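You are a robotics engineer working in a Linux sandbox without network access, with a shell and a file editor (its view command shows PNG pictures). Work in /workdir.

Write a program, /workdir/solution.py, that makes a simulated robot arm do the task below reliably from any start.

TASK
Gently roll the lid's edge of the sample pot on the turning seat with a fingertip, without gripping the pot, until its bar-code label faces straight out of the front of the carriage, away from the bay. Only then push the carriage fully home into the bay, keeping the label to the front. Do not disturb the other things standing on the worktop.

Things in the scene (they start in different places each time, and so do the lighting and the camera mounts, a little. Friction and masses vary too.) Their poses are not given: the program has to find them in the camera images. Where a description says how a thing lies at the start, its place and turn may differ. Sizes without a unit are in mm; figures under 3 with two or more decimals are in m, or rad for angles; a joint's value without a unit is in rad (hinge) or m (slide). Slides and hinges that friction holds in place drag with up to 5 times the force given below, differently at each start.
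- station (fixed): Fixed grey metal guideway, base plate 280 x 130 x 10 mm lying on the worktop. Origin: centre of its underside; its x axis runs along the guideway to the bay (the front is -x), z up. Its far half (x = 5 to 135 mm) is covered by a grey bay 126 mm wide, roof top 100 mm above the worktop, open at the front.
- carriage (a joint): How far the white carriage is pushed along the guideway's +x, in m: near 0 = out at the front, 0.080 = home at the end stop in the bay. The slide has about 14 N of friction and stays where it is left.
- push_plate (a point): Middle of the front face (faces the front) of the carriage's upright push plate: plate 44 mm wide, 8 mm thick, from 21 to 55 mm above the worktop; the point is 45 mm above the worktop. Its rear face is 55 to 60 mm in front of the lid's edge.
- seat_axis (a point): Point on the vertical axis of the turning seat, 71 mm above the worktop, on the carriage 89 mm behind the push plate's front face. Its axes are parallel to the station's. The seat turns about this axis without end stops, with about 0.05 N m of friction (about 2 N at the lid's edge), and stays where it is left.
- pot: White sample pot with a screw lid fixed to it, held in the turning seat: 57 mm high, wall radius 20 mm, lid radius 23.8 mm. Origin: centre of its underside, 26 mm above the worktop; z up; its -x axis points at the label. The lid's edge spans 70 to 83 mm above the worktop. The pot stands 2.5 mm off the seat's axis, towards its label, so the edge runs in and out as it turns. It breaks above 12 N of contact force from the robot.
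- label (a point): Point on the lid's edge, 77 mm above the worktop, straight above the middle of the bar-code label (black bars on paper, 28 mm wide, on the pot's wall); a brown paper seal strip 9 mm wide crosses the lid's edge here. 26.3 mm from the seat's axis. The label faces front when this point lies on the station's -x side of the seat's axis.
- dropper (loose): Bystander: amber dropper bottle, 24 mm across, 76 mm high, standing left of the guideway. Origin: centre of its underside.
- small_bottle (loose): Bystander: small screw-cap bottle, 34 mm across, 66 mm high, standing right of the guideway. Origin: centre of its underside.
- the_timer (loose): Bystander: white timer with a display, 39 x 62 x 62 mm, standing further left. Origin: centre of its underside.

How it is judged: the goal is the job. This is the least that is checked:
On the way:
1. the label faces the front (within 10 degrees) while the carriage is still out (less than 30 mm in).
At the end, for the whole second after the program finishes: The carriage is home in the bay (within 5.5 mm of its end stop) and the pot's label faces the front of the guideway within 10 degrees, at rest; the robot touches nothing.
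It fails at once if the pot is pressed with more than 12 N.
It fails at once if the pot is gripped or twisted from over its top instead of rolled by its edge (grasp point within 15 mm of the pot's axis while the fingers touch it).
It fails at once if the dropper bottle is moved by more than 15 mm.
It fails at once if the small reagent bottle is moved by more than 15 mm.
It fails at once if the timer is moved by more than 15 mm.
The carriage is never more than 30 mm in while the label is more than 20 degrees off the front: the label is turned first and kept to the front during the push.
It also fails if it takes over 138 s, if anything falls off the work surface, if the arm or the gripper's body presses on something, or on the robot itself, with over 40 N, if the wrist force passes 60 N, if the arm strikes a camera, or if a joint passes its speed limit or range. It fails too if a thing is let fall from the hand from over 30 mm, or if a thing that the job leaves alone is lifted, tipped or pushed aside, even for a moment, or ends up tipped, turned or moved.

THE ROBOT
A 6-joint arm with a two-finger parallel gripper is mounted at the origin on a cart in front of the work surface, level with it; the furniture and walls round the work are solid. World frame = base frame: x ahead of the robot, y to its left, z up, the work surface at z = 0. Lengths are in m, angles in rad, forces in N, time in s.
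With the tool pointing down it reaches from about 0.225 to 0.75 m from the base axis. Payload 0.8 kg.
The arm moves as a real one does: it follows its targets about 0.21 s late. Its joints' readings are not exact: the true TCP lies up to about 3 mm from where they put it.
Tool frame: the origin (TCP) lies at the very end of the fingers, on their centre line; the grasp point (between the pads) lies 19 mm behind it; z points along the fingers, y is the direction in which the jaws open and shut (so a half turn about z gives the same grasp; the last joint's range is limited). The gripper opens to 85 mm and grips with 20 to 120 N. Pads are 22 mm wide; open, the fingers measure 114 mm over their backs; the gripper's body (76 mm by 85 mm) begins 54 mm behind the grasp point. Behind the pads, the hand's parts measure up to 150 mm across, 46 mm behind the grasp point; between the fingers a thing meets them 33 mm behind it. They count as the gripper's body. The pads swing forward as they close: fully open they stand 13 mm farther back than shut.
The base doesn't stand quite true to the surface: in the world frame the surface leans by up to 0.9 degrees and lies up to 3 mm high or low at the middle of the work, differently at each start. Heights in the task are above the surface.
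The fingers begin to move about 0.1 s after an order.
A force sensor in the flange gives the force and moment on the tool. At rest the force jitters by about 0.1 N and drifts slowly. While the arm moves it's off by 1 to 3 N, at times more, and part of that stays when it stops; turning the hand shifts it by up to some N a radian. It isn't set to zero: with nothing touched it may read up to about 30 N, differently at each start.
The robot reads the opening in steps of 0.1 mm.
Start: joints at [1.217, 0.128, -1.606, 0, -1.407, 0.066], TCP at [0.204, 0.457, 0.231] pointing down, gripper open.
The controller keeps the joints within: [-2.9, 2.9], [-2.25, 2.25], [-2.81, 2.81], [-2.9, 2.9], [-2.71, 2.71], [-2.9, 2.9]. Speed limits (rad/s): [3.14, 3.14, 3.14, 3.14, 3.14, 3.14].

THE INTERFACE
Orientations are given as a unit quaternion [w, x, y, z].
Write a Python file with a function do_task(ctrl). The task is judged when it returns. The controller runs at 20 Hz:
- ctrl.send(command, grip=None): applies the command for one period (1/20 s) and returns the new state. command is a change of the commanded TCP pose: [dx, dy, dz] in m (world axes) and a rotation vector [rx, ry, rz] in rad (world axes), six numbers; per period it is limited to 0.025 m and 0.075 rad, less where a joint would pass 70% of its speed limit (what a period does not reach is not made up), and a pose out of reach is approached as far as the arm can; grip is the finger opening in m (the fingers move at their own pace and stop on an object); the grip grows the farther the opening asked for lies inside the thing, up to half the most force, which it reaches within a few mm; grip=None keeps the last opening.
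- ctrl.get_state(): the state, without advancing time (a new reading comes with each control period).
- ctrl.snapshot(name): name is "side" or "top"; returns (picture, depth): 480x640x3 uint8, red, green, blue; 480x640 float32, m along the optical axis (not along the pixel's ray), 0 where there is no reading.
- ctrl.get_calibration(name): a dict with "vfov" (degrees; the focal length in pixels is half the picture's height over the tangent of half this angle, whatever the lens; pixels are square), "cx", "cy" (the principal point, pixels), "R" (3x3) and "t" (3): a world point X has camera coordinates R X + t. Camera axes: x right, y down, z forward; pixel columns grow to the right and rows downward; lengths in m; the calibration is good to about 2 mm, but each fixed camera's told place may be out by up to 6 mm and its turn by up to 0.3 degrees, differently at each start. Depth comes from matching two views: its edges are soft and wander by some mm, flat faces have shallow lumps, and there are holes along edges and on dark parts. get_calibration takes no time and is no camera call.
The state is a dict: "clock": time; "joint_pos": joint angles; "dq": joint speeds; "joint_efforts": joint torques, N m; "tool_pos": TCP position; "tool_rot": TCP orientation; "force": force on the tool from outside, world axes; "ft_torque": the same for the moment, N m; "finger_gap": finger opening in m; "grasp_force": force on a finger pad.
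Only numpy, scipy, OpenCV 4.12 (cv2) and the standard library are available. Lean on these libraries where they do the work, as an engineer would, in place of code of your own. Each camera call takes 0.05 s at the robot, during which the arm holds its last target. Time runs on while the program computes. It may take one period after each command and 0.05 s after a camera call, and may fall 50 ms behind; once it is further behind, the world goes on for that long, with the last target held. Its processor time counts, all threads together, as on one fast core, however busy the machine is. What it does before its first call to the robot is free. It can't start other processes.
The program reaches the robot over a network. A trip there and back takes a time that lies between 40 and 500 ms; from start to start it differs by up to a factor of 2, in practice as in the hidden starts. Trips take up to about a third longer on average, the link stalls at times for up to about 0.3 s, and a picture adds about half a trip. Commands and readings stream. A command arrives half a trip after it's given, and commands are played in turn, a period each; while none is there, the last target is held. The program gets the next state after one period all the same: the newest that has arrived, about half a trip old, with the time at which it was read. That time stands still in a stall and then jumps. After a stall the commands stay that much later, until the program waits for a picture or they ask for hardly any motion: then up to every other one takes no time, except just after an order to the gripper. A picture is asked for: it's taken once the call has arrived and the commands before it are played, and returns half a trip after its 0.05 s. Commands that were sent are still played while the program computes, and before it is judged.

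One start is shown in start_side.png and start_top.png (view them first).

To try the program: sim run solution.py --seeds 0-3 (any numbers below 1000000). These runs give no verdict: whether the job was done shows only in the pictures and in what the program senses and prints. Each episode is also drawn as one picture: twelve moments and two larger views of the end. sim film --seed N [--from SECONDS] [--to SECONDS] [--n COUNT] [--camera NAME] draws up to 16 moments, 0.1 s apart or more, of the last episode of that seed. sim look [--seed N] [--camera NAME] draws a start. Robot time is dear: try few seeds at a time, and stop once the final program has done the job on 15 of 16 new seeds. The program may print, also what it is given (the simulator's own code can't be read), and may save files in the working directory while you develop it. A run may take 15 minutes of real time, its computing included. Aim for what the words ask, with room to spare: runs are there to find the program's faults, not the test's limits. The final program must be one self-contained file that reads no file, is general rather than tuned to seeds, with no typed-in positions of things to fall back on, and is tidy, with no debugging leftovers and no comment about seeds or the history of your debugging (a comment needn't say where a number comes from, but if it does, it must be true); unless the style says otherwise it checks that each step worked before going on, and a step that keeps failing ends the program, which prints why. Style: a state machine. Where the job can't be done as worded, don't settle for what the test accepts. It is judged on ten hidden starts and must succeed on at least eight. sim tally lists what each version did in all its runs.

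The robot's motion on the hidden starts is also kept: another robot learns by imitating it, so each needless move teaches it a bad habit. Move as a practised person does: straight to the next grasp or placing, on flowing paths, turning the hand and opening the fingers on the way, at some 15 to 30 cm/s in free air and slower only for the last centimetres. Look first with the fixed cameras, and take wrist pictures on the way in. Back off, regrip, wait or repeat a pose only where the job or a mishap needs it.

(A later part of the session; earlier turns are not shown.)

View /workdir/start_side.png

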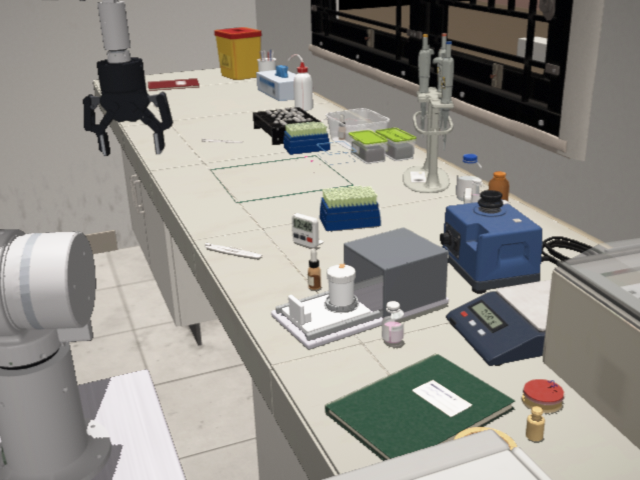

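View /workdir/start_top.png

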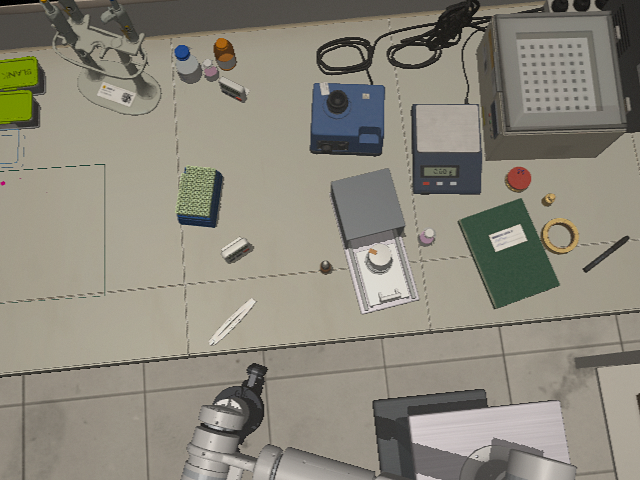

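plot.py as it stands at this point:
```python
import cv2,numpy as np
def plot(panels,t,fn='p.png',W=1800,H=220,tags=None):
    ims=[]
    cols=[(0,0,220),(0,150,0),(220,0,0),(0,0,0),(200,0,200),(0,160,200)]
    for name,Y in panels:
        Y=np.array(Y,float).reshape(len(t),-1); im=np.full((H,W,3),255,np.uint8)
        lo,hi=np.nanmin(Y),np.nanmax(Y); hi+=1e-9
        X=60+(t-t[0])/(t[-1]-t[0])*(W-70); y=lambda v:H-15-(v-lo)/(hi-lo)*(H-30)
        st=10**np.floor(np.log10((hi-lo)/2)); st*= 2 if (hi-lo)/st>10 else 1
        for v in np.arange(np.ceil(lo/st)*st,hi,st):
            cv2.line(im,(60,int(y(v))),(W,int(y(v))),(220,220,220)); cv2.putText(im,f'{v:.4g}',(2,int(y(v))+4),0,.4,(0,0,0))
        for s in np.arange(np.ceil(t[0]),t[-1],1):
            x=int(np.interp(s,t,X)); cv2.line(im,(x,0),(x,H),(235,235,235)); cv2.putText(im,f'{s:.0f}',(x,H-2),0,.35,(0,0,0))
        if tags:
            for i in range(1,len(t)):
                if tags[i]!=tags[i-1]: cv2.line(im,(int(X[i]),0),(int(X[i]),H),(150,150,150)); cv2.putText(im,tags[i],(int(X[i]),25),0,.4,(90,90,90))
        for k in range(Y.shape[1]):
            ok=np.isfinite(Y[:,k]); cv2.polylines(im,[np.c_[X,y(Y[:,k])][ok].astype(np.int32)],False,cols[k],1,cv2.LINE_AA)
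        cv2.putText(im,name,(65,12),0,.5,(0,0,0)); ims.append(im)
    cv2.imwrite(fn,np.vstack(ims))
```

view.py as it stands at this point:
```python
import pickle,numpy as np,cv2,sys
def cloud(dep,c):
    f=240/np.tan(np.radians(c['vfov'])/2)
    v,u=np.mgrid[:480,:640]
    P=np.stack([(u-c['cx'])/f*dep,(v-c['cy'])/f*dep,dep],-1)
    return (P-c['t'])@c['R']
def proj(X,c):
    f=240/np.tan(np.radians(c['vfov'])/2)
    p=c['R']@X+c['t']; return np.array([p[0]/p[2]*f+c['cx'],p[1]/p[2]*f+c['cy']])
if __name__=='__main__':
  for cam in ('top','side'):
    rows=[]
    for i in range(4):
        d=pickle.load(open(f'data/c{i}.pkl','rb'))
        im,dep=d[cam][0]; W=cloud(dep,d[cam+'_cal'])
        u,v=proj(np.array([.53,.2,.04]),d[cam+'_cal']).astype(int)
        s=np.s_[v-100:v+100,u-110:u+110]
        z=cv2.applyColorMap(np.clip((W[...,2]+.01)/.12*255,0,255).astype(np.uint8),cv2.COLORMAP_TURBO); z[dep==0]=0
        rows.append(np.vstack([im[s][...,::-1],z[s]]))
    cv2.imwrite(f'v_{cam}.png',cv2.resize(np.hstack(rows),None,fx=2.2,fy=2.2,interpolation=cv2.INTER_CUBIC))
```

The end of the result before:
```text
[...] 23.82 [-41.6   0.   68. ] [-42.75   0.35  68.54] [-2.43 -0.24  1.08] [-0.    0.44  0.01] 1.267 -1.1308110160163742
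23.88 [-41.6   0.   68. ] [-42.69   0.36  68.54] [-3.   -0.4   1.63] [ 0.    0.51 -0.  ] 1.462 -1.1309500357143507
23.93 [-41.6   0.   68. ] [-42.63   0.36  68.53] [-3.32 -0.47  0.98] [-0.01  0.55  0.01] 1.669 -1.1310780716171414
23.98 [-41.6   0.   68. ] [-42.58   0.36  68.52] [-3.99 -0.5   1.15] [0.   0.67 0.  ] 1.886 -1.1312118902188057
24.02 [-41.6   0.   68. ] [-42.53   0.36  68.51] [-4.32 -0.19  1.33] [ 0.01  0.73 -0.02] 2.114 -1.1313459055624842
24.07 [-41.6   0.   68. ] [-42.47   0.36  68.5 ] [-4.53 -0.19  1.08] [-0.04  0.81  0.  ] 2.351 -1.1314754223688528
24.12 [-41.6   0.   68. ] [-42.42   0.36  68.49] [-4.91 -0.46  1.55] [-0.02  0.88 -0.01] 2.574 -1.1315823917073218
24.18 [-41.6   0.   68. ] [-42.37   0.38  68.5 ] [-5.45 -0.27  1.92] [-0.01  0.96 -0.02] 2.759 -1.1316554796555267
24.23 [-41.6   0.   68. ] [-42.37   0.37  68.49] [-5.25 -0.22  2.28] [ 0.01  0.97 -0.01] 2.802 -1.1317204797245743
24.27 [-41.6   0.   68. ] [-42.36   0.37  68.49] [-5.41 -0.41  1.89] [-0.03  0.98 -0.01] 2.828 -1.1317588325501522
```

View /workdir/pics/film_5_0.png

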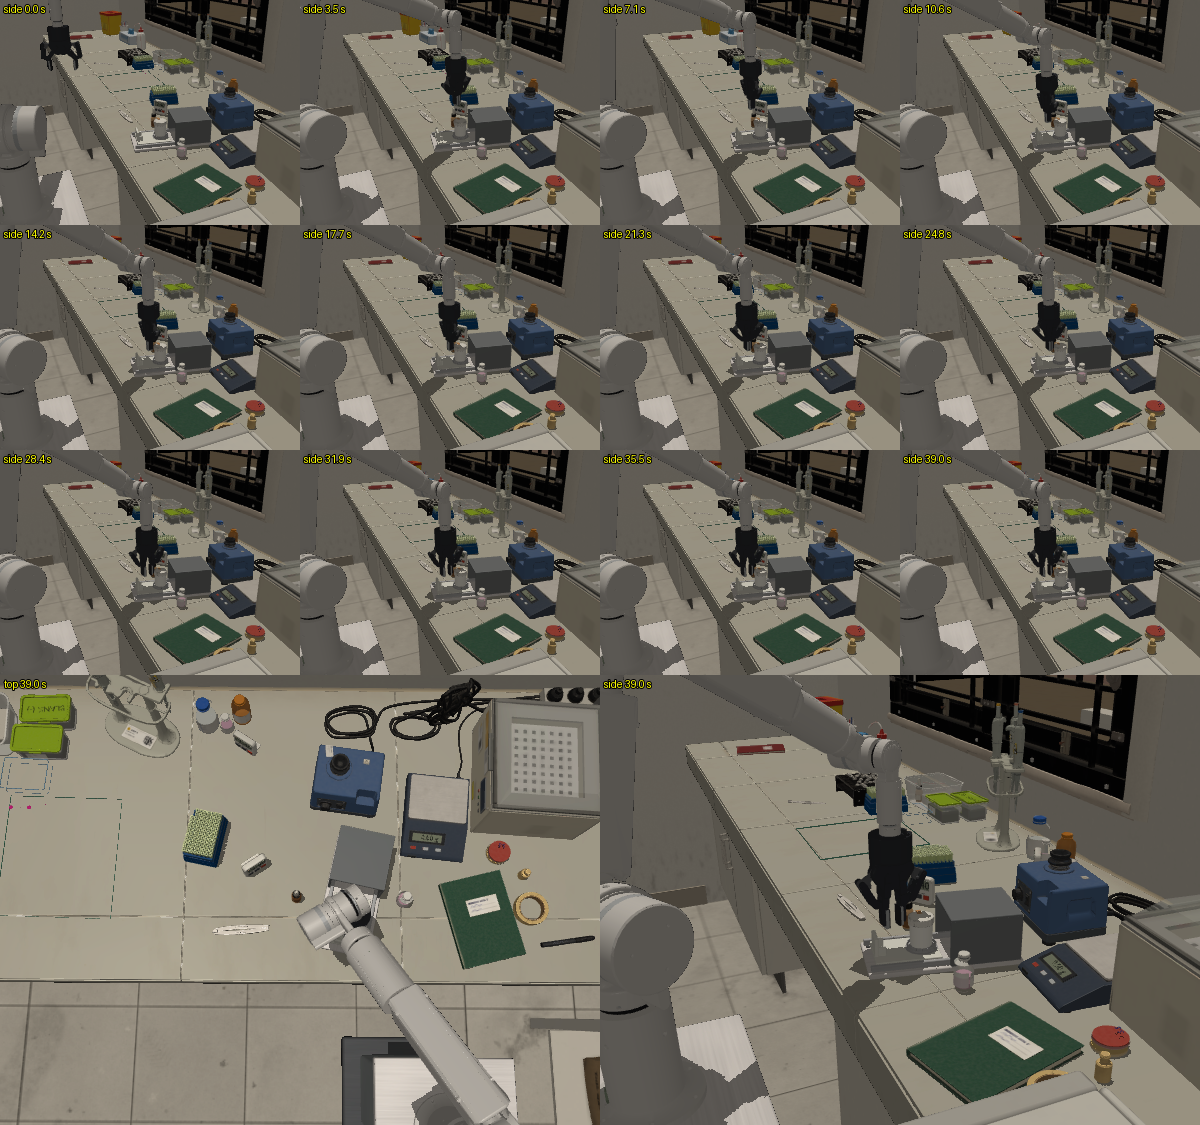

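```bash
cd /workdir; cat > e2.py <<'E'
def do_task(ctrl):
    D={}
    D['top0']=ctrl.snapshot('top'); D['side0']=ctrl.snapshot('side'); D['cal']={n:ctrl.get_calibration(n) for n in('top','side')}
    def sv(pic):
        v=View(*pic,D['cal']['top']); c=v.cloud()
        pl=fit_worktop(c[::4,::4][v.depth[::4,::4]>0]); r,l=find_roof_and_lid(v,c,pl)
        r,yaw,q=fit_roof(v,pl,r,np.arctan2(*(r-l)[::-1])); l,_=fit_lid_from_above(v,pl,l); a=seal_from_above(v,pl,l)[0]
        return l,yaw,a,r
    l,yaw,a,roof=sv(D['top0']); r=A(ctrl); th=wrap(a-yaw-np.pi); sg=-np.sign(th)
    psi=th/2; n=unit(yaw+np.pi+psi); s=l-ECCENTRIC*unit(a); s0=s.copy(); K=LID_R+.011+ECCENTRIC*unit(a)@n
    g=s+(K+.012)*n
    r.tag='go'; r.move(np.r_[g,.12],yaw+psi,3.5,0.); r.move(np.r_[g,.068],yaw+psi,.8); r.wait(.6)
    off=r.p[:2]-r.s['tool_pos'][:2]
    r.tag='touch'; KC=11e3; KT=4.3e3; ND=5.5
    while r.s['grasp_force']<.15:
        lead=(r.s['tool_pos'][:2]+off-r.p[:2])@n
        r.step(r.p-np.r_[n,0]*np.clip(.0013-lead,0,.00015),r.yaw)
        if (r.p[:2]-s)@n<K-.014: print('no touch'); return
    P=np.eye(2)*.004**2; trim=0; prog=0; clock=0; w=0; k=0; E=[]; shots=[]; nxt=.8
    r.tag='roll'; hold=0
    while hold<14:
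        st=r.s; N=2*st['grasp_force']; q=st['tool_rot']; ym=2*np.arctan2(q[2],q[1]); nm=-unit(ym)
        if st['clock']>clock:
            clock=st['clock']; P=P+np.eye(2)*(.00003)**2
            if N>.2:
                G=P@nm/(nm@P@nm+.0001**2); s=s+G*(st['tool_pos'][:2]@nm+N/KC-K-s@nm); P=P-np.outer(G,nm@P)
            else: s=s-nm*.00005
            if k>12: trim+=.03*(N-ND)/KT
        k+=1
        done=sg*wrap(ym-yaw-th/2)
        w=0 if k<10 else min(.09+.9*max(done,0),.5,w+.03,np.sqrt(1.0*max(abs(th)-prog,0)))
        d=min(w*.05,abs(th)-prog); prog+=d; psi+=sg*d; n=unit(yaw+np.pi+psi); c_,s_=np.cos(sg*d),np.sin(sg*d)
        p=s+np.array([[c_,-s_],[s_,c_]])@(r.p[:2]-off-s)
        p+=n*np.clip(K-ND/KT+trim-(p-s)@n,-.0002,.0005)
        r.step(np.r_[p+off,.068],yaw+psi); LOG[-1].update(s=s-s0,trim=trim)
        if prog>=abs(th)-1e-6: hold+=1
    D['side1']=ctrl.snapshot('side')
    r.tag='off'; r.move(r.p+np.r_[n*.012,0],r.yaw,.7); r.move(r.p+[0,0,.06],r.yaw,.6); r.move(np.r_[s[0]-.16,s[1]-.13,.13],yaw,2); r.wait(.3)
    D['top2']=ctrl.snapshot('top'); l2,_,a2,_=sv(D['top2']); x=unit(yaw)
    print('label',np.degrees(th).round(1),'->',np.degrees(wrap(a2-yaw-np.pi)).round(1),'seat corr',(s-s0)*1e3,'seat moved',(l2-ECCENTRIC*unit(a2)-s0)*1e3,'seatx',(s0-roof)@x*1e3+70)
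    r.move(np.r_[s-x*.112,.1],yaw,1.5); r.move(np.r_[s-x*.112,.036],yaw,.8); r.wait(.5); D['side2']=ctrl.snapshot('side')
    r.tag='push'; f0=r.F(); home=.033-((s0-roof)@x+.07)
    for i in range(500):
        F=-(r.F(2)-f0)[:2]@x; tr=(r.s['tool_pos'][:2]-s)@x+.1
        lead=(r.p-r.s['tool_pos'])[:2]@x
        if F>42 : break
        v=.0012 if (r.p[:2]-s)@x+.1<home-.004 and F<32 else .0002
        r.step(r.p+np.r_[x,0]*v,yaw)
    r.wait(.6); print('travel',((r.s['tool_pos'][:2]-s)@x+.1)*1e3)
    r.tag='back'; r.move(r.p+np.r_[-x*.04,0],yaw,1); r.move(np.r_[s[0]-.16,s[1]-.13,.13],yaw,2); r.wait(.3)
    D['top3']=ctrl.snapshot('top'); D['side3']=ctrl.snapshot('side')
    D.update(L=LOG,yaw=yaw,s=s,s0=s0,th=th)
    pickle.dump(D,open(f'/workdir/data/e2_{abs(np.degrees(th)):.0f}.pkl','wb'))
E
cat perc.py exlib.py e2.py > x.py; sim run x.py --seeds 0-1
cat > p2.py <<'E'
from plot import *; import pickle,sys
from scipy.spatial.transform import Rotation
D=pickle.load(open(sys.argv[1],'rb')); L=D['L']; L=[s for s in L if s['tag']!='go' or s['clock']>5.5]; g=lambda k:np.array([s[k] for s in L])
t=g('clock'); R=Rotation.from_quat(g('tool_rot')[:,[1,2,3,0]]); i=list(g('tag')).index('touch')
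F=R.inv().apply(g('force')); M=R.inv().apply(g('ft_torque')); F-=F[i:i+8].mean(0); M-=M[i:i+8].mean(0)
S=np.array([np.r_[s.get('s',[np.nan]*2),s.get('trim',np.nan)] for s in L])*1e3
cl=lambda a:np.clip(a,-10,10)
plot([('F',cl(F)),('M/.175',cl(M/.175)),('N',2*g('grasp_force')),('N',cl(2*g('grasp_force'))),('s,trim',S),('yaw',g('cmd')[:,3])],t,tags=list(g('tag')),fn=sys.argv[2])
E
ls data
```

```text
seed 0: stopped at 32.31 s: the force at the wrist passed 60 N (32.31 s, 0.06 s of it while the program computed)
  peaks (forces smoothed over 0.04 s; joint_speed as a share of its limit): {'wrist_N': 60.01, 'joint_speed': 0.23}
  printed:
    label -83.2 -> 6.7 seat corr [-4.52361308  0.42017067] seat moved [0.53669393 0.49247557] seatx -37.15375749417889
seed 1: ran (38.67 s, 0.05 s of it while the program computed)
  peaks (forces smoothed over 0.04 s; joint_speed as a share of its limit): {'wrist_N': 57.25, 'joint_speed': 0.41}
  printed:
    label 159.4 -> 96.2 seat corr [ 4.40331574 -9.2581633 ] seat moved [-0.08272292 -0.06955835] seatx -41.60385786891456
    travel 74.08246435325015
seed 0 drawn, picture: /workdir/pics/film_7_0.png
seed 1 drawn, picture: /workdir/pics/film_7_1.png
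2 run
c0.pkl
c1.pkl
c2.pkl
c3.pkl
e1.pkl
e2_159.pkl
```

```bash
cd /workdir; python3 p2.py data/e2_159.pkl p.png
```

View /workdir/p.png

View /workdir/pics/film_7_1.png

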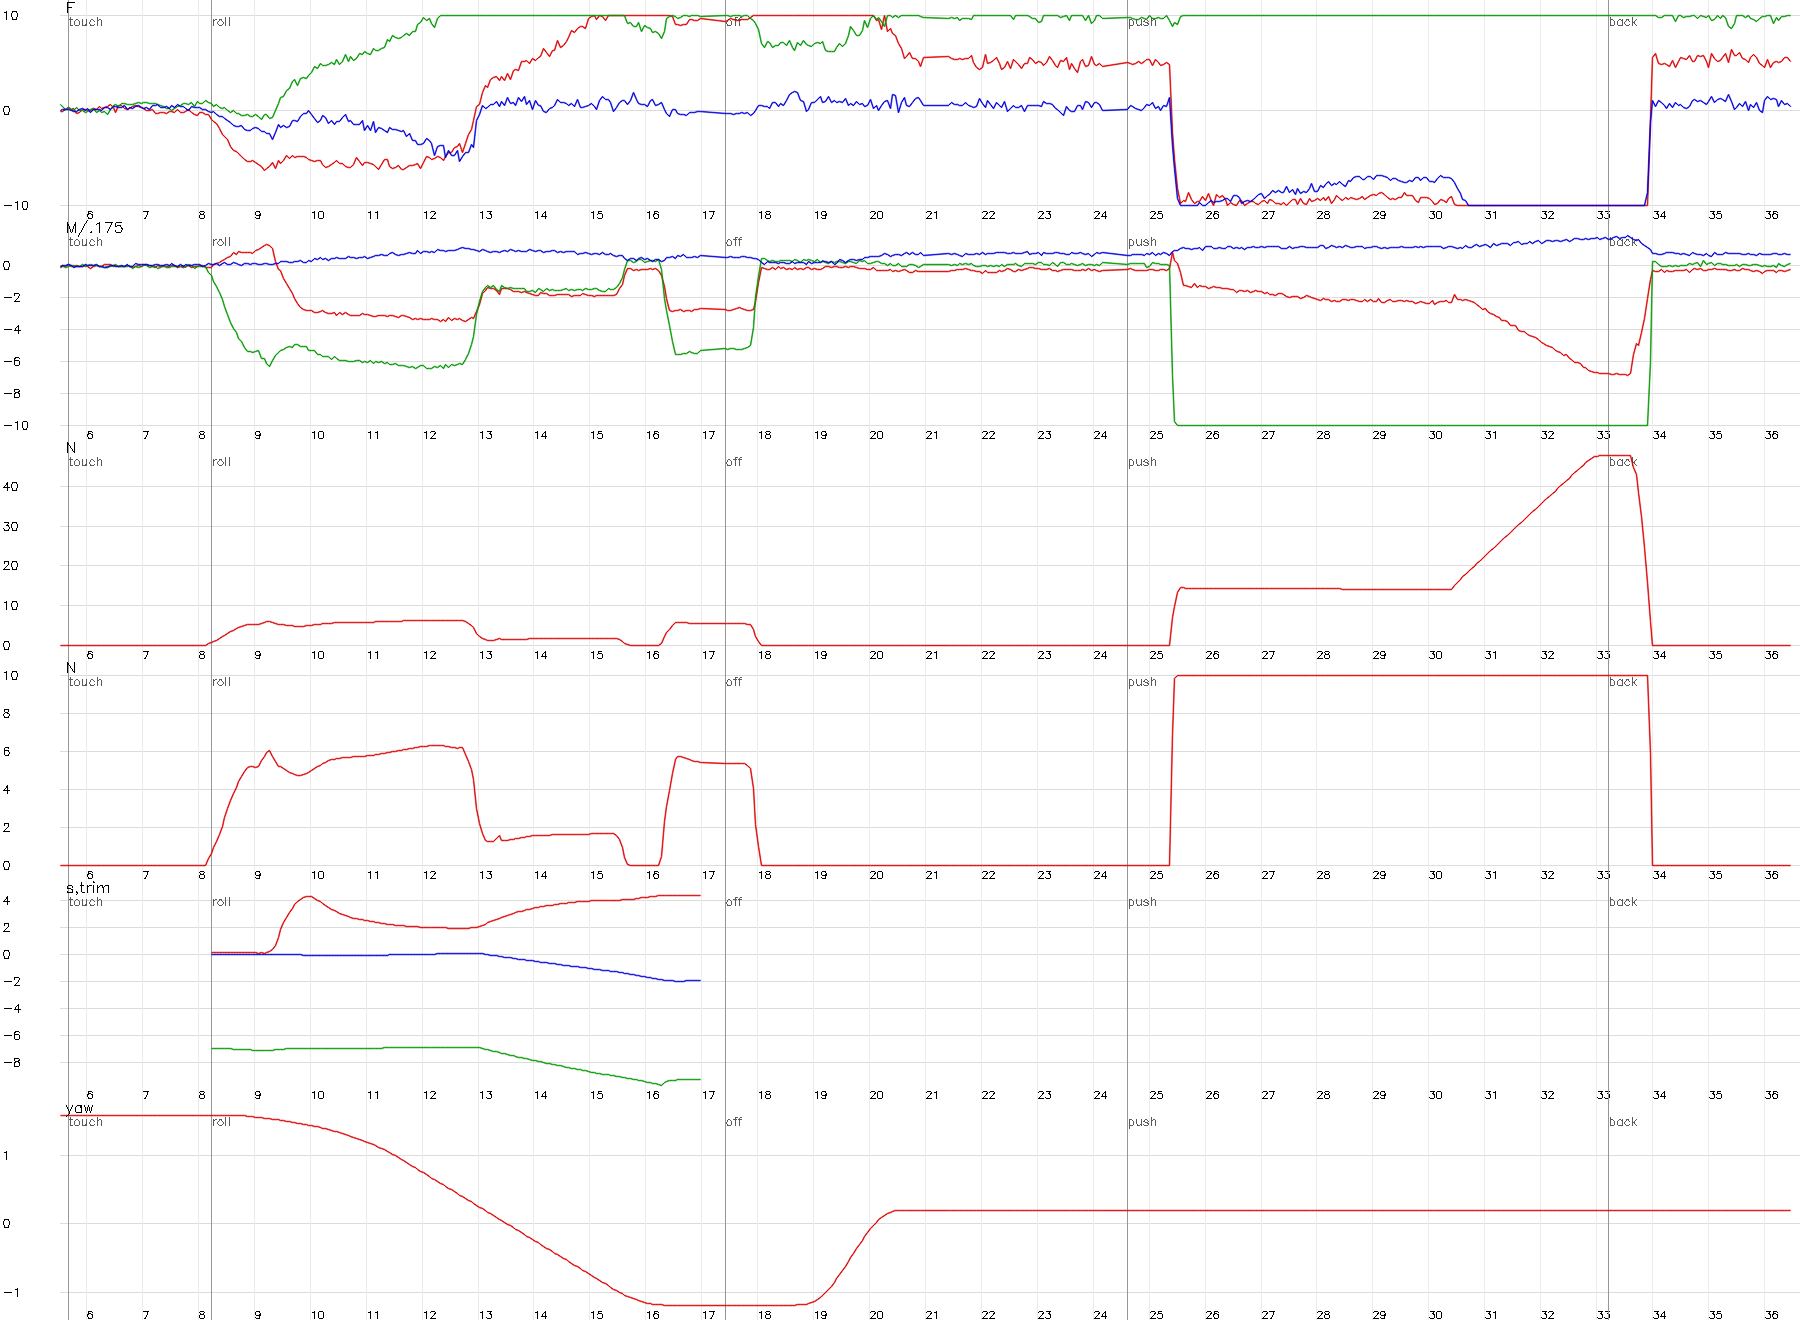

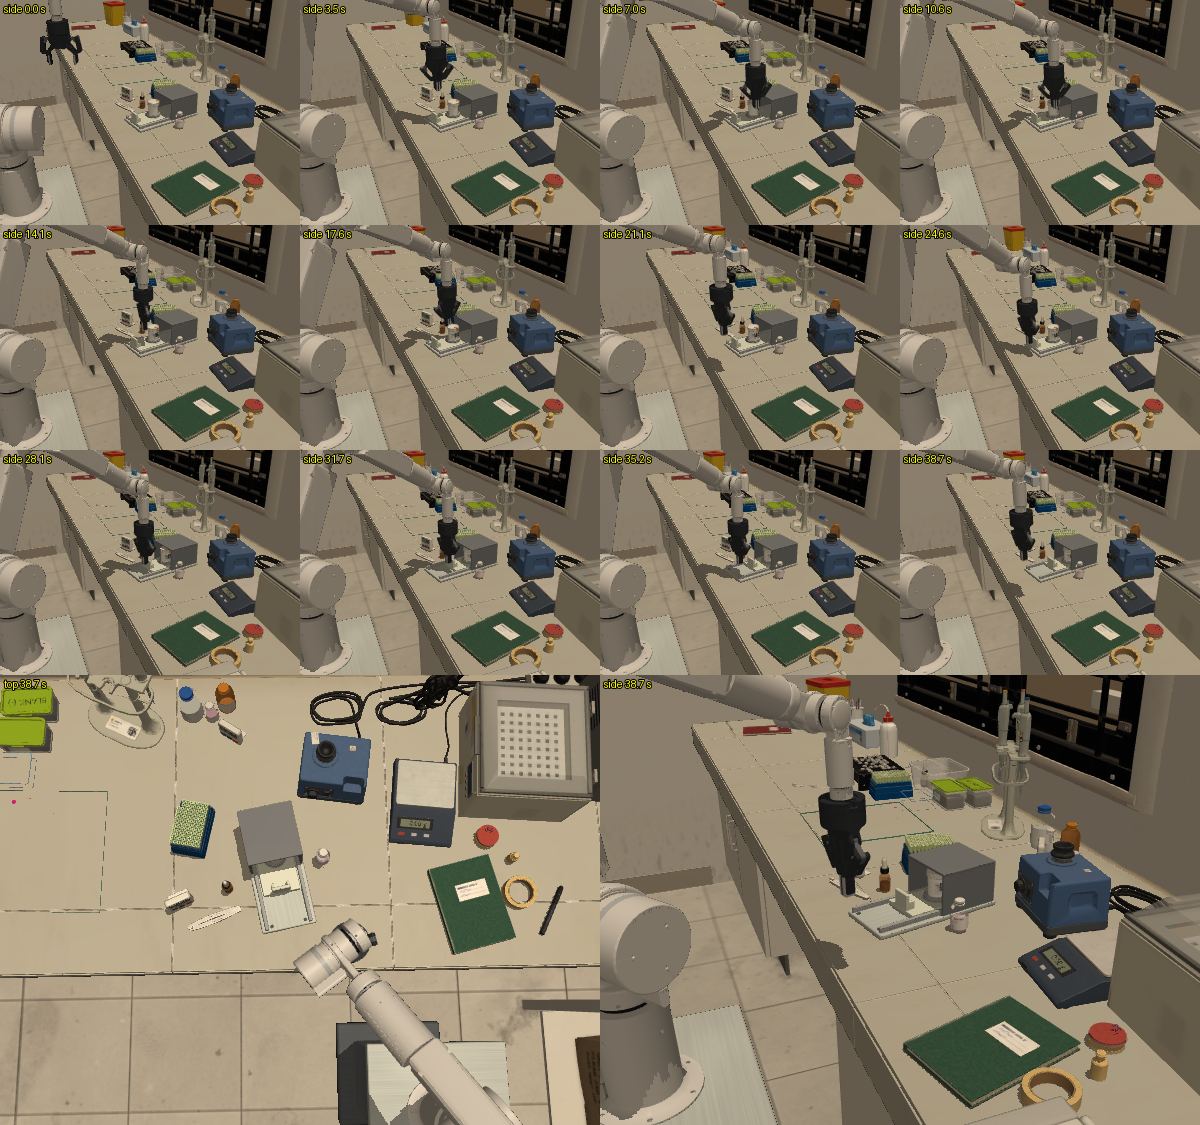

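```bash
cd /workdir; cat > p3.py <<'E'
import pickle,sys,numpy as np,cv2
from view import proj
from scipy.spatial.transform import Rotation
D=pickle.load(open('data/e2_159.pkl','rb')); L=D['L']; g=lambda k:np.array([s[k] for s in L])
t=g('clock'); R=Rotation.from_quat(g('tool_rot')[:,[1,2,3,0]]); i=list(g('tag')).index('touch')
F=g('force'); M=R.inv().apply(g('ft_torque')); F-=F[i:i+8].mean(0); M-=M[i:i+8].mean(0)
s=D['s0']+[.002,-.007]
np.set_printoptions(precision=2,suppress=True,linewidth=200)
for k in np.where((t>8)&(t<17.5))[0][::2]:
    n=-R[k].as_matrix()[:2,0]; tt=np.array([-n[1],n[0]]); p=L[k]['tool_pos']; N=2*L[k]['grasp_force']
    print(f"{t[k]:.2f} psi {np.degrees(np.arctan2(-n[1],-n[0])-D['yaw']):6.1f} r {(p[:2]-s)@n*1e3:.2f} surf {(p[:2]-s)@n*1e3+N/11:.2f} b {(p[:2]-s)@tt*1e3:.2f} z {p[2]*1e3:.2f} N {N:.2f} Fz {F[k,2]:.1f}",M[k]/.175,L[k]['dq']*10)
for k in np.where((t>25)&(t<33))[0][::6]:
    x=np.array([np.cos(D['yaw']),np.sin(D['yaw'])]); print(f"{t[k]:.2f}",(L[k]['tool_pos'][:2]-D['s0'])@x*1e3,(L[k]['cmd'][:2]-D['s0'])@x*1e3,2*L[k]['grasp_force'],F[k,2],M[k]/.175)
o=[]
for key in('side0','side1','side2','side3','top3'):
    u,v=np.round(proj(np.r_[D['s0']+(.06*x if key[-1]=='3' else 0),.075],D['cal'][key[:-1]])).astype(int)
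    o.append(cv2.resize(D[key][0][v-50:v+40,u-45:u+35,::-1],None,fx=5,fy=5,interpolation=cv2.INTER_NEAREST))
cv2.imwrite('v.png',np.hstack(o))
E
python3 p3.py
```

View /workdir/v.png

```text
8.03 psi   79.7 r 35.46 surf 35.46 b -1.66 z 68.42 N 0.00 Fz -0.3 [ 0.01 -0.05  0.12] [ 0.04  0.03  0.05 -0.   -0.02  0.04]
8.12 psi   79.7 r 35.21 surf 35.21 b -1.66 z 68.42 N 0.00 Fz -0.1 [-0.09 -0.04  0.01] [ 0.03  0.02  0.05 -0.01 -0.01  0.03]
8.22 psi   79.7 r 35.09 surf 35.14 b -1.66 z 68.42 N 0.63 Fz 0.3 [-0.12 -0.57  0.1 ] [ 0.    0.02  0.03 -0.04 -0.06  0.03]
8.32 psi   79.7 r 35.05 surf 35.17 b -1.65 z 68.42 N 1.23 Fz 0.5 [ 0.16 -1.29  0.16] [ 0.03  0.01  0.04 -0.02 -0.04  0.03]
8.43 psi   79.7 r 35.01 surf 35.19 b -1.62 z 68.42 N 2.04 Fz 0.7 [ 0.36 -2.13  0.16] [ 0.02  0.02  0.03 -0.02 -0.03  0.03]
8.53 psi   79.7 r 34.96 surf 35.23 b -1.61 z 68.42 N 2.96 Fz 1.1 [ 0.53 -3.06  0.1 ] [ 0.01  0.02  0.04 -0.02 -0.03  0.03]
8.62 psi   79.7 r 34.91 surf 35.26 b -1.59 z 68.42 N 3.76 Fz 1.7 [ 0.82 -3.92  0.19] [ 0.01  0.03  0.01 -0.01 -0.02  0.02]
8.72 psi   79.7 r 34.88 surf 35.27 b -1.58 z 68.42 N 4.38 Fz 1.8 [ 0.89 -4.53  0.1 ] [ 0.01  0.02  0.   -0.01  0.02  0.  ]
8.82 psi   79.7 r 34.85 surf 35.29 b -1.59 z 68.42 N 4.90 Fz 2.1 [ 0.85 -5.1   0.16] [ 0.01  0.02  0.01 -0.01 -0.01 -0.01]
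8.93 psi   79.7 r 34.84 surf 35.31 b -1.59 z 68.42 N 5.19 Fz 2.2 [ 0.85 -5.37  0.12] [-0.    0.    0.   -0.01  0.01  0.  ]
9.03 psi   79.6 r 34.83 surf 35.30 b -1.56 z 68.41 N 5.14 Fz 1.9 [ 0.99 -5.35  0.17] [0.01 0.01 0.   0.   0.   0.25]
9.12 psi   79.4 r 34.80 surf 35.30 b -1.44 z 68.42 N 5.51 Fz 2.2 [ 1.17 -5.81  0.12] [ 0.02 -0.01 -0.01 -0.    0.    0.56]
9.22 psi   79.0 r 34.76 surf 35.30 b -1.24 z 68.42 N 5.94 Fz 2.5 [ 1.34 -6.16  0.13] [ 0.01 -0.    0.01  0.    0.    0.76]
9.32 psi   78.5 r 34.76 surf 35.28 b -1.05 z 68.39 N 5.73 Fz 3.2 [ 1.13 -5.92  0.09] [ 0.03 -0.03 -0.04 -0.    0.01  0.84]
9.43 psi   78.0 r 34.75 surf 35.22 b -0.94 z 68.42 N 5.16 Fz 1.5 [-0.21 -5.43  0.14] [ 0.03 -0.05 -0.07 -0.01  0.07  0.89]
9.53 psi   77.5 r 34.73 surf 35.19 b -0.76 z 68.42 N 5.07 Fz 1.6 [-0.8  -5.28  0.31] [ 0.02 -0.07 -0.1   0.    0.07  0.93]
9.62 psi   76.9 r 34.71 surf 35.15 b -0.57 z 68.43 N 4.89 Fz 1.8 [-1.44 -5.09  0.21] [ 0.02 -0.08 -0.1  -0.02  0.08  1.  ]
9.72 psi   76.3 r 34.68 surf 35.12 b -0.36 z 68.44 N 4.76 Fz 1.1 [-2.04 -4.96  0.3 ] [ 0.03 -0.06 -0.1  -0.02  0.08  1.06]
9.82 psi   75.7 r 34.65 surf 35.08 b -0.14 z 68.45 N 4.72 Fz 0.7 [-2.61 -5.09  0.35] [ 0.05 -0.06 -0.1  -0.03  0.08  1.14]
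9.93 psi   75.0 r 34.63 surf 35.07 b -0.02 z 68.45 N 4.80 Fz 0.4 [-2.82 -5.09  0.25] [ 0.04 -0.08 -0.09  0.    0.01  1.23]
10.03 psi   74.3 r 34.62 surf 35.07 b -0.01 z 68.45 N 4.98 Fz 0.6 [-2.79 -5.34  0.29] [ 0.05 -0.08 -0.11 -0.02  0.02  1.3 ]
10.12 psi   73.5 r 34.60 surf 35.07 b 0.01 z 68.45 N 5.16 Fz 1.3 [-2.94 -5.54  0.42] [ 0.06 -0.09 -0.12 -0.01  0.02  1.39]
10.22 psi   72.7 r 34.59 surf 35.08 b 0.04 z 68.47 N 5.34 Fz 0.6 [-2.82 -5.7   0.44] [ 0.07 -0.08 -0.12 -0.02  0.04  1.49]
10.32 psi   71.8 r 34.59 surf 35.09 b 0.04 z 68.46 N 5.49 Fz 1.5 [-2.99 -5.67  0.34] [ 0.07 -0.09 -0.13 -0.01  0.01  1.59]
10.43 psi   70.9 r 34.58 surf 35.08 b 0.05 z 68.46 N 5.58 Fz 1.5 [-2.9  -5.69  0.46] [ 0.07 -0.1  -0.16  0.    0.03  1.7 ]
10.53 psi   69.9 r 34.57 surf 35.08 b 0.05 z 68.47 N 5.63 Fz 1.2 [-2.94 -5.96  0.46] [ 0.07 -0.12 -0.16  0.01  0.04  1.83]
10.62 psi   68.8 r 34.57 surf 35.09 b 0.04 z 68.47 N 5.66 Fz 0.5 [-2.93 -5.97  0.49] [ 0.08 -0.12 -0.18 -0.    0.05  1.95]
10.72 psi   67.7 r 34.57 surf 35.09 b 0.03 z 68.47 N 5.68 Fz 1.1 [-3.1  -6.01  0.55] [ 0.08 -0.13 -0.2   0.    0.03  2.08]
10.82 psi   66.5 r 34.56 surf 35.08 b 0.02 z 68.48 N 5.70 Fz 1.6 [-3.1  -5.97  0.48] [ 0.09 -0.13 -0.19  0.01  0.05  2.22]
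10.93 psi   65.2 r 34.57 surf 35.09 b -0.00 z 68.47 N 5.72 Fz 1.2 [-3.   -6.04  0.54] [ 0.11 -0.13 -0.2  -0.    0.05  2.38]
11.03 psi   63.8 r 34.57 surf 35.09 b -0.04 z 68.48 N 5.75 Fz 1.6 [-3.02 -6.05  0.49] [ 0.12 -0.15 -0.22  0.    0.06  2.54]
11.12 psi   62.3 r 34.57 surf 35.10 b -0.06 z 68.47 N 5.79 Fz 1.2 [-3.2  -6.14  0.6 ] [ 0.12 -0.14 -0.22  0.01  0.05  2.72]
11.22 psi   60.7 r 34.57 surf 35.10 b -0.09 z 68.48 N 5.84 Fz 1.9 [-3.11 -6.07  0.68] [ 0.14 -0.17 -0.21  0.01  0.04  2.92]
11.32 psi   59.0 r 34.57 surf 35.10 b -0.13 z 68.48 N 5.89 Fz 2.2 [-3.13 -6.11  0.67] [ 0.15 -0.16 -0.22 -0.    0.06  3.11]
11.43 psi   57.1 r 34.57 surf 35.11 b -0.16 z 68.48 N 5.94 Fz 1.9 [-3.11 -6.19  0.79] [ 0.16 -0.16 -0.22  0.01  0.05  3.34]
11.53 psi   55.2 r 34.57 surf 35.11 b -0.20 z 68.49 N 6.00 Fz 2.1 [-3.15 -6.16  0.71] [ 0.18 -0.17 -0.23 -0.01  0.05  3.56]
11.62 psi   53.1 r 34.58 surf 35.13 b -0.24 z 68.49 N 6.05 Fz 2.3 [-3.13 -6.29  0.73] [ 0.19 -0.16 -0.22 -0.01  0.05  3.82]
11.72 psi   50.9 r 34.58 surf 35.13 b -0.28 z 68.50 N 6.10 Fz 2.8 [-3.18 -6.33  0.79] [ 0.21 -0.16 -0.24 -0.    0.06  4.09]
11.82 psi   48.5 r 34.58 surf 35.14 b -0.33 z 68.49 N 6.15 Fz 3.3 [-3.34 -6.33  0.78] [ 0.24 -0.15 -0.22 -0.01  0.06  4.37]
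11.93 psi   46.0 r 34.58 surf 35.15 b -0.39 z 68.50 N 6.20 Fz 3.6 [-3.38 -6.36  0.99] [ 0.27 -0.16 -0.21 -0.    0.02  4.66]
12.03 psi   43.3 r 34.59 surf 35.16 b -0.47 z 68.50 N 6.24 Fz 3.6 [-3.35 -6.27  0.91] [ 0.27 -0.14 -0.21  0.    0.06  4.9 ]
12.12 psi   40.5 r 34.60 surf 35.17 b -0.54 z 68.50 N 6.27 Fz 3.2 [-3.35 -6.43  0.84] [ 0.28 -0.13 -0.17 -0.    0.03  5.01]
12.22 psi   37.7 r 34.61 surf 35.18 b -0.63 z 68.50 N 6.28 Fz 4.8 [-3.35 -6.32  0.83] [ 0.31 -0.11 -0.14  0.01  0.02  5.07]
12.32 psi   34.8 r 34.61 surf 35.18 b -0.72 z 68.51 N 6.28 Fz 3.8 [-3.47 -6.27  0.98] [ 0.29 -0.07 -0.11 -0.    0.02  5.1 ]
12.43 psi   32.0 r 34.62 surf 35.19 b -0.80 z 68.51 N 6.25 Fz 5.1 [-3.5  -6.22  0.93] [ 0.31 -0.07 -0.07  0.   -0.01  5.11]
12.53 psi   29.1 r 34.63 surf 35.20 b -0.89 z 68.51 N 6.21 Fz 4.9 [-3.4  -6.18  1.  ] [ 0.31 -0.04 -0.06  0.01  0.02  5.11]
12.62 psi   26.3 r 34.64 surf 35.20 b -0.98 z 68.52 N 6.15 Fz 4.4 [-3.38 -6.17  1.02] [ 0.3  -0.02 -0.01  0.01 -0.    5.12]
12.72 psi   23.4 r 34.65 surf 35.21 b -1.07 z 68.51 N 6.16 Fz 5.0 [-3.42 -6.19  1.15] [0.3  0.01 0.01 0.   0.01 5.1 ]
12.82 psi   20.6 r 34.69 surf 35.19 b -1.17 z 68.51 N 5.46 Fz 4.5 [-3.37 -5.48  1.13] [ 0.3  -0.    0.   -0.    0.05  5.11]
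12.93 psi   17.7 r 34.75 surf 35.15 b -1.27 z 68.51 N 4.48 Fz 4.1 [-3.28 -4.43  1.05] [ 0.3  -0.01  0.01 -0.    0.05  5.08]
13.03 psi   14.8 r 34.75 surf 34.95 b -1.53 z 68.31 N 2.21 Fz 0.6 [-2.41 -2.26  0.92] [0.32 0.08 0.03 0.1  0.15 5.08]
13.12 psi   12.0 r 34.67 surf 34.78 b -1.95 z 68.14 N 1.28 Fz -0.1 [-1.51 -1.38  0.96] [ 0.32  0.11  0.16  0.01 -0.01  5.1 ]
13.22 psi    9.1 r 34.54 surf 34.65 b -2.17 z 68.17 N 1.25 Fz -0.6 [-1.42 -1.36  0.82] [ 0.29  0.12  0.19  0.01 -0.01  5.08]
13.32 psi    6.3 r 34.39 surf 34.52 b -2.28 z 68.17 N 1.37 Fz -0.9 [-1.52 -1.46  0.92] [ 0.27  0.15  0.22 -0.   -0.    5.09]
13.43 psi    3.4 r 34.26 surf 34.38 b -2.32 z 68.13 N 1.31 Fz -0.9 [-1.43 -1.23  0.88] [ 0.25  0.2   0.27  0.   -0.05  5.08]
13.53 psi    0.5 r 34.13 surf 34.25 b -2.36 z 68.14 N 1.31 Fz -1.4 [-1.44 -1.44  0.92] [ 0.24  0.23  0.33 -0.   -0.08  5.05]
13.62 psi   -2.3 r 34.00 surf 34.12 b -2.39 z 68.13 N 1.35 Fz -0.8 [-1.62 -1.44  1.  ] [ 0.23  0.26  0.36 -0.   -0.13  5.04]
13.72 psi   -5.2 r 33.86 surf 33.99 b -2.40 z 68.12 N 1.40 Fz -1.3 [-1.58 -1.43  0.95] [ 0.22  0.27  0.37  0.   -0.11  5.04]
13.82 psi   -8.0 r 33.73 surf 33.86 b -2.40 z 68.09 N 1.46 Fz -1.4 [-1.62 -1.4   0.94] [ 0.21  0.3   0.41  0.   -0.13  5.02]
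13.93 psi  -10.9 r 33.60 surf 33.74 b -2.42 z 68.08 N 1.52 Fz -1.0 [-1.73 -1.61  1.03] [ 0.2   0.31  0.43  0.   -0.15  5.02]
14.03 psi  -13.8 r 33.48 surf 33.62 b -2.44 z 68.05 N 1.57 Fz -1.0 [-1.87 -1.64  0.88] [ 0.18  0.33  0.46  0.   -0.16  5.  ]
14.12 psi  -16.6 r 33.36 surf 33.50 b -2.52 z 68.04 N 1.54 Fz -0.5 [-1.69 -1.51  0.94] [ 0.18  0.34  0.49  0.01 -0.14  4.99]
14.22 psi  -19.5 r 33.24 surf 33.38 b -2.56 z 68.03 N 1.57 Fz 0.3 [-1.72 -1.39  0.88] [ 0.16  0.34  0.5   0.   -0.16  4.98]
14.32 psi  -22.4 r 33.12 surf 33.27 b -2.61 z 68.02 N 1.58 Fz -0.3 [-1.83 -1.48  0.94] [ 0.13  0.36  0.52  0.02 -0.15  4.97]
14.43 psi  -25.2 r 33.02 surf 33.16 b -2.68 z 68.01 N 1.59 Fz -1.1 [-1.77 -1.54  0.84] [ 0.13  0.37  0.54  0.01 -0.18  4.96]
14.53 psi  -28.1 r 32.90 surf 33.04 b -2.73 z 68.01 N 1.59 Fz -0.8 [-1.78 -1.48  0.84] [ 0.12  0.39  0.56 -0.   -0.17  4.92]
14.62 psi  -31.0 r 32.80 surf 32.94 b -2.80 z 68.01 N 1.60 Fz -0.5 [-1.82 -1.55  0.9 ] [ 0.11  0.4   0.57  0.02 -0.17  4.91]
14.72 psi  -33.8 r 32.70 surf 32.84 b -2.87 z 68.01 N 1.61 Fz -0.4 [-1.86 -1.52  0.89] [ 0.1   0.4   0.58  0.01 -0.17  4.9 ]
14.82 psi  -36.7 r 32.61 surf 32.76 b -2.94 z 68.01 N 1.61 Fz -0.3 [-1.83 -1.5   0.79] [ 0.08  0.41  0.59  0.01 -0.18  4.9 ]
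14.93 psi  -39.5 r 32.51 surf 32.66 b -3.02 z 68.02 N 1.62 Fz -0.3 [-1.77 -1.4   0.82] [ 0.07  0.42  0.61  0.02 -0.18  4.88]
15.03 psi  -42.4 r 32.43 surf 32.58 b -3.08 z 68.02 N 1.63 Fz -0.7 [-1.85 -1.5   0.72] [ 0.05  0.43  0.6   0.02 -0.19  4.86]
15.12 psi  -45.3 r 32.36 surf 32.51 b -3.16 z 68.03 N 1.64 Fz -0.0 [-1.88 -1.44  0.78] [ 0.03  0.4   0.63  0.01 -0.21  4.85]
15.22 psi  -48.1 r 32.28 surf 32.43 b -3.23 z 68.03 N 1.65 Fz -1.4 [-1.84 -1.59  0.85] [ 0.02  0.42  0.64  0.01 -0.21  4.84]
15.32 psi  -51.0 r 32.22 surf 32.37 b -3.31 z 68.04 N 1.67 Fz -1.1 [-1.86 -1.43  0.75] [ 0.01  0.42  0.65  0.   -0.21  4.83]
15.43 psi  -53.9 r 32.17 surf 32.32 b -3.37 z 68.04 N 1.67 Fz 0.1 [-1.87 -1.47  0.69] [-0.01  0.42  0.64 -0.01 -0.19  4.82]
15.53 psi  -56.7 r 32.13 surf 32.25 b -3.54 z 68.08 N 1.32 Fz -0.7 [-1.42 -1.12  0.65] [-0.01  0.43  0.65  0.01 -0.15  4.8 ]
15.62 psi  -59.6 r 32.17 surf 32.20 b -3.92 z 68.19 N 0.39 Fz -1.0 [-0.61 -0.22  0.46] [-0.01  0.43  0.67 -0.02 -0.13  4.78]
15.72 psi  -62.4 r 32.34 surf 32.34 b -4.35 z 68.39 N 0.00 Fz -1.1 [-0.19  0.33  0.45] [-0.    0.42  0.65  0.01 -0.19  4.76]
15.82 psi  -65.2 r 32.49 surf 32.49 b -4.39 z 68.43 N 0.00 Fz -1.1 [-0.23  0.26  0.36] [-0.05  0.41  0.61  0.01 -0.19  4.59]
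15.93 psi  -67.9 r 32.47 surf 32.47 b -4.40 z 68.41 N 0.00 Fz -0.6 [-0.2   0.38  0.53] [-0.06  0.38  0.56  0.01 -0.18  4.25]
16.02 psi  -70.3 r 32.40 surf 32.40 b -4.41 z 68.40 N 0.00 Fz -0.4 [-0.24  0.3   0.47] [-0.08  0.33  0.5   0.01 -0.16  3.82]
16.12 psi  -72.5 r 32.29 surf 32.29 b -4.42 z 68.39 N 0.00 Fz -1.1 [-0.21  0.34  0.26] [-0.08  0.3   0.43 -0.   -0.15  3.37]
16.23 psi  -74.4 r 32.17 surf 32.17 b -4.43 z 68.39 N 0.00 Fz -0.6 [-0.3   0.39  0.39] [-0.08  0.24  0.36 -0.01 -0.12  2.87]
16.32 psi  -76.0 r 31.92 surf 32.13 b -4.11 z 68.39 N 2.26 Fz -0.0 [-1.31 -2.05  0.36] [-0.06  0.18  0.27  0.02 -0.24  2.39]
16.43 psi  -77.3 r 31.82 surf 32.18 b -3.71 z 68.40 N 3.92 Fz 0.7 [-2.78 -3.74  0.55] [-0.05  0.13  0.22  0.07 -0.15  1.89]
16.52 psi  -78.3 r 31.73 surf 32.23 b -3.75 z 68.44 N 5.57 Fz -0.0 [-2.8  -5.55  0.47] [-0.05  0.11  0.15  0.07  0.    1.35]
16.62 psi  -79.0 r 31.73 surf 32.25 b -3.80 z 68.44 N 5.73 Fz 0.5 [-2.73 -5.57  0.57] [-0.03  0.07  0.09  0.01 -0.01  0.81]
16.73 psi  -79.3 r 31.74 surf 32.25 b -3.81 z 68.44 N 5.59 Fz 0.6 [-2.77 -5.51  0.54] [-0.02  0.02  0.05 -0.01 -0.04  0.38]
16.82 psi  -79.5 r 31.75 surf 32.25 b -3.80 z 68.43 N 5.50 Fz 0.3 [-2.86 -5.45  0.55] [ 0.01  0.01  0.03  0.01 -0.01  0.16]
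16.93 psi  -79.6 r 31.75 surf 32.24 b -3.80 z 68.44 N 5.43 Fz 0.2 [-2.72 -5.48  0.56] [ 0.    0.01  0.01 -0.   -0.    0.06]
17.42 psi  -79.6 r 31.76 surf 32.24 b -3.79 z 68.44 N 5.34 Fz 0.4 [-2.75 -5.18  0.55] [ 0.   -0.01 -0.02 -0.   -0.01  0.01]
25.01 -108.92784878462363 -98.77177675210251 0.0 -0.46292604608918175 [-0.21 -0.05  0.75]
25.31 -101.77103856796262 -91.57177675210262 0.0 -0.40259634322482896 [-0.26  0.07  0.75]
25.61 -98.6790168157052 -84.37177675210275 14.387184774968773 10.936658825072016 [ -1.21 -14.32   1.18]
25.91 -91.5710852915502 -77.17177675210286 14.353306728880852 9.979875730234257 [ -1.25 -14.35   1.16]
26.21 -84.45103841632451 -69.97177675210298 14.355282161850482 9.874816729394162 [ -1.34 -14.3    1.12]
26.51 -77.31978877808427 -62.77177675210309 14.355033540632576 9.280779799264192 [ -1.48 -14.39   1.11]
26.81 -70.19778731310102 -55.57177675210321 14.354545783717185 9.87707877362327 [ -1.66 -14.28   1.16]
27.11 -63.06244549224656 -48.37177675210333 14.357029558159411 9.287026941298274 [ -1.69 -14.41   1.23]
27.41 -55.930723333890136 -41.17177675210344 14.355255325790495 8.924681770255734 [ -1.8  -14.49   1.1 ]
27.71 -48.794713263641704 -33.971776752103565 14.355333298444748 9.02631259382666 [ -2.02 -14.37   1.23]
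28.01 -41.65435121836174 -26.77177675210368 14.355463308747858 8.867407843136757 [ -2.12 -14.33   1.16]
28.31 -34.52186722843958 -25.571776752103798 14.330393451964483 8.03601651909715 [ -2.19 -14.46   1.23]
28.61 -30.77016189100131 -24.371776752103912 14.071896553505212 7.841865497522715 [ -2.13 -14.12   1.17]
28.91 -29.44475097066611 -23.17177675210403 14.060712782666087 7.307724526605144 [ -2.22 -14.2    1.19]
29.21 -28.245107327363364 -21.971776752104144 14.059392552589998 7.280983377397082 [ -2.29 -14.22   1.17]
29.51 -27.0579168709091 -20.771776752104262 14.059837380191311 7.817086314640759 [ -2.15 -14.21   1.26]
29.81 -25.85937677837637 -19.57177675210438 14.059308415744454 7.430364860353949 [ -2.3  -14.21   1.16]
30.11 -24.669603346941667 -18.371776752104495 14.059642197098583 7.935173847605067 [ -2.41 -14.05   1.2 ]
30.41 -23.48389332882768 -17.171776752104613 14.05942540266551 7.456441192367019 [ -2.32 -14.15   1.22]
30.71 -23.43160692210635 -15.971776752104732 18.555676953401417 10.658587317312243 [ -2.16 -18.73   1.17]
31.01 -23.436371467674295 -14.771776752104847 22.47774568386376 13.46885772109515 [ -2.69 -22.35   1.36]
31.31 -23.44772806133791 -13.571776752104965 26.411196255648974 16.277777013686425 [ -3.41 -26.16   1.41]
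31.61 -23.452281740088104 -12.371776752105081 30.337951183319092 19.442159632483765 [ -4.07 -29.93   1.53]
31.91 -23.458084382101568 -11.171776752105197 34.25799787044525 22.000730585739262 [ -4.48 -33.86   1.54]
32.21 -23.46883148215051 -9.971776752105313 38.172394037246704 24.894199045575576 [ -5.11 -37.7    1.56]
32.51 -23.47031963573992 -8.771776752105431 42.08347678184509 28.14804354634262 [ -5.81 -41.37   1.53]
32.81 -23.47755280536648 -8.57177675210545 45.985347032547 30.63670842153944 [ -6.37 -45.13   1.74]
```

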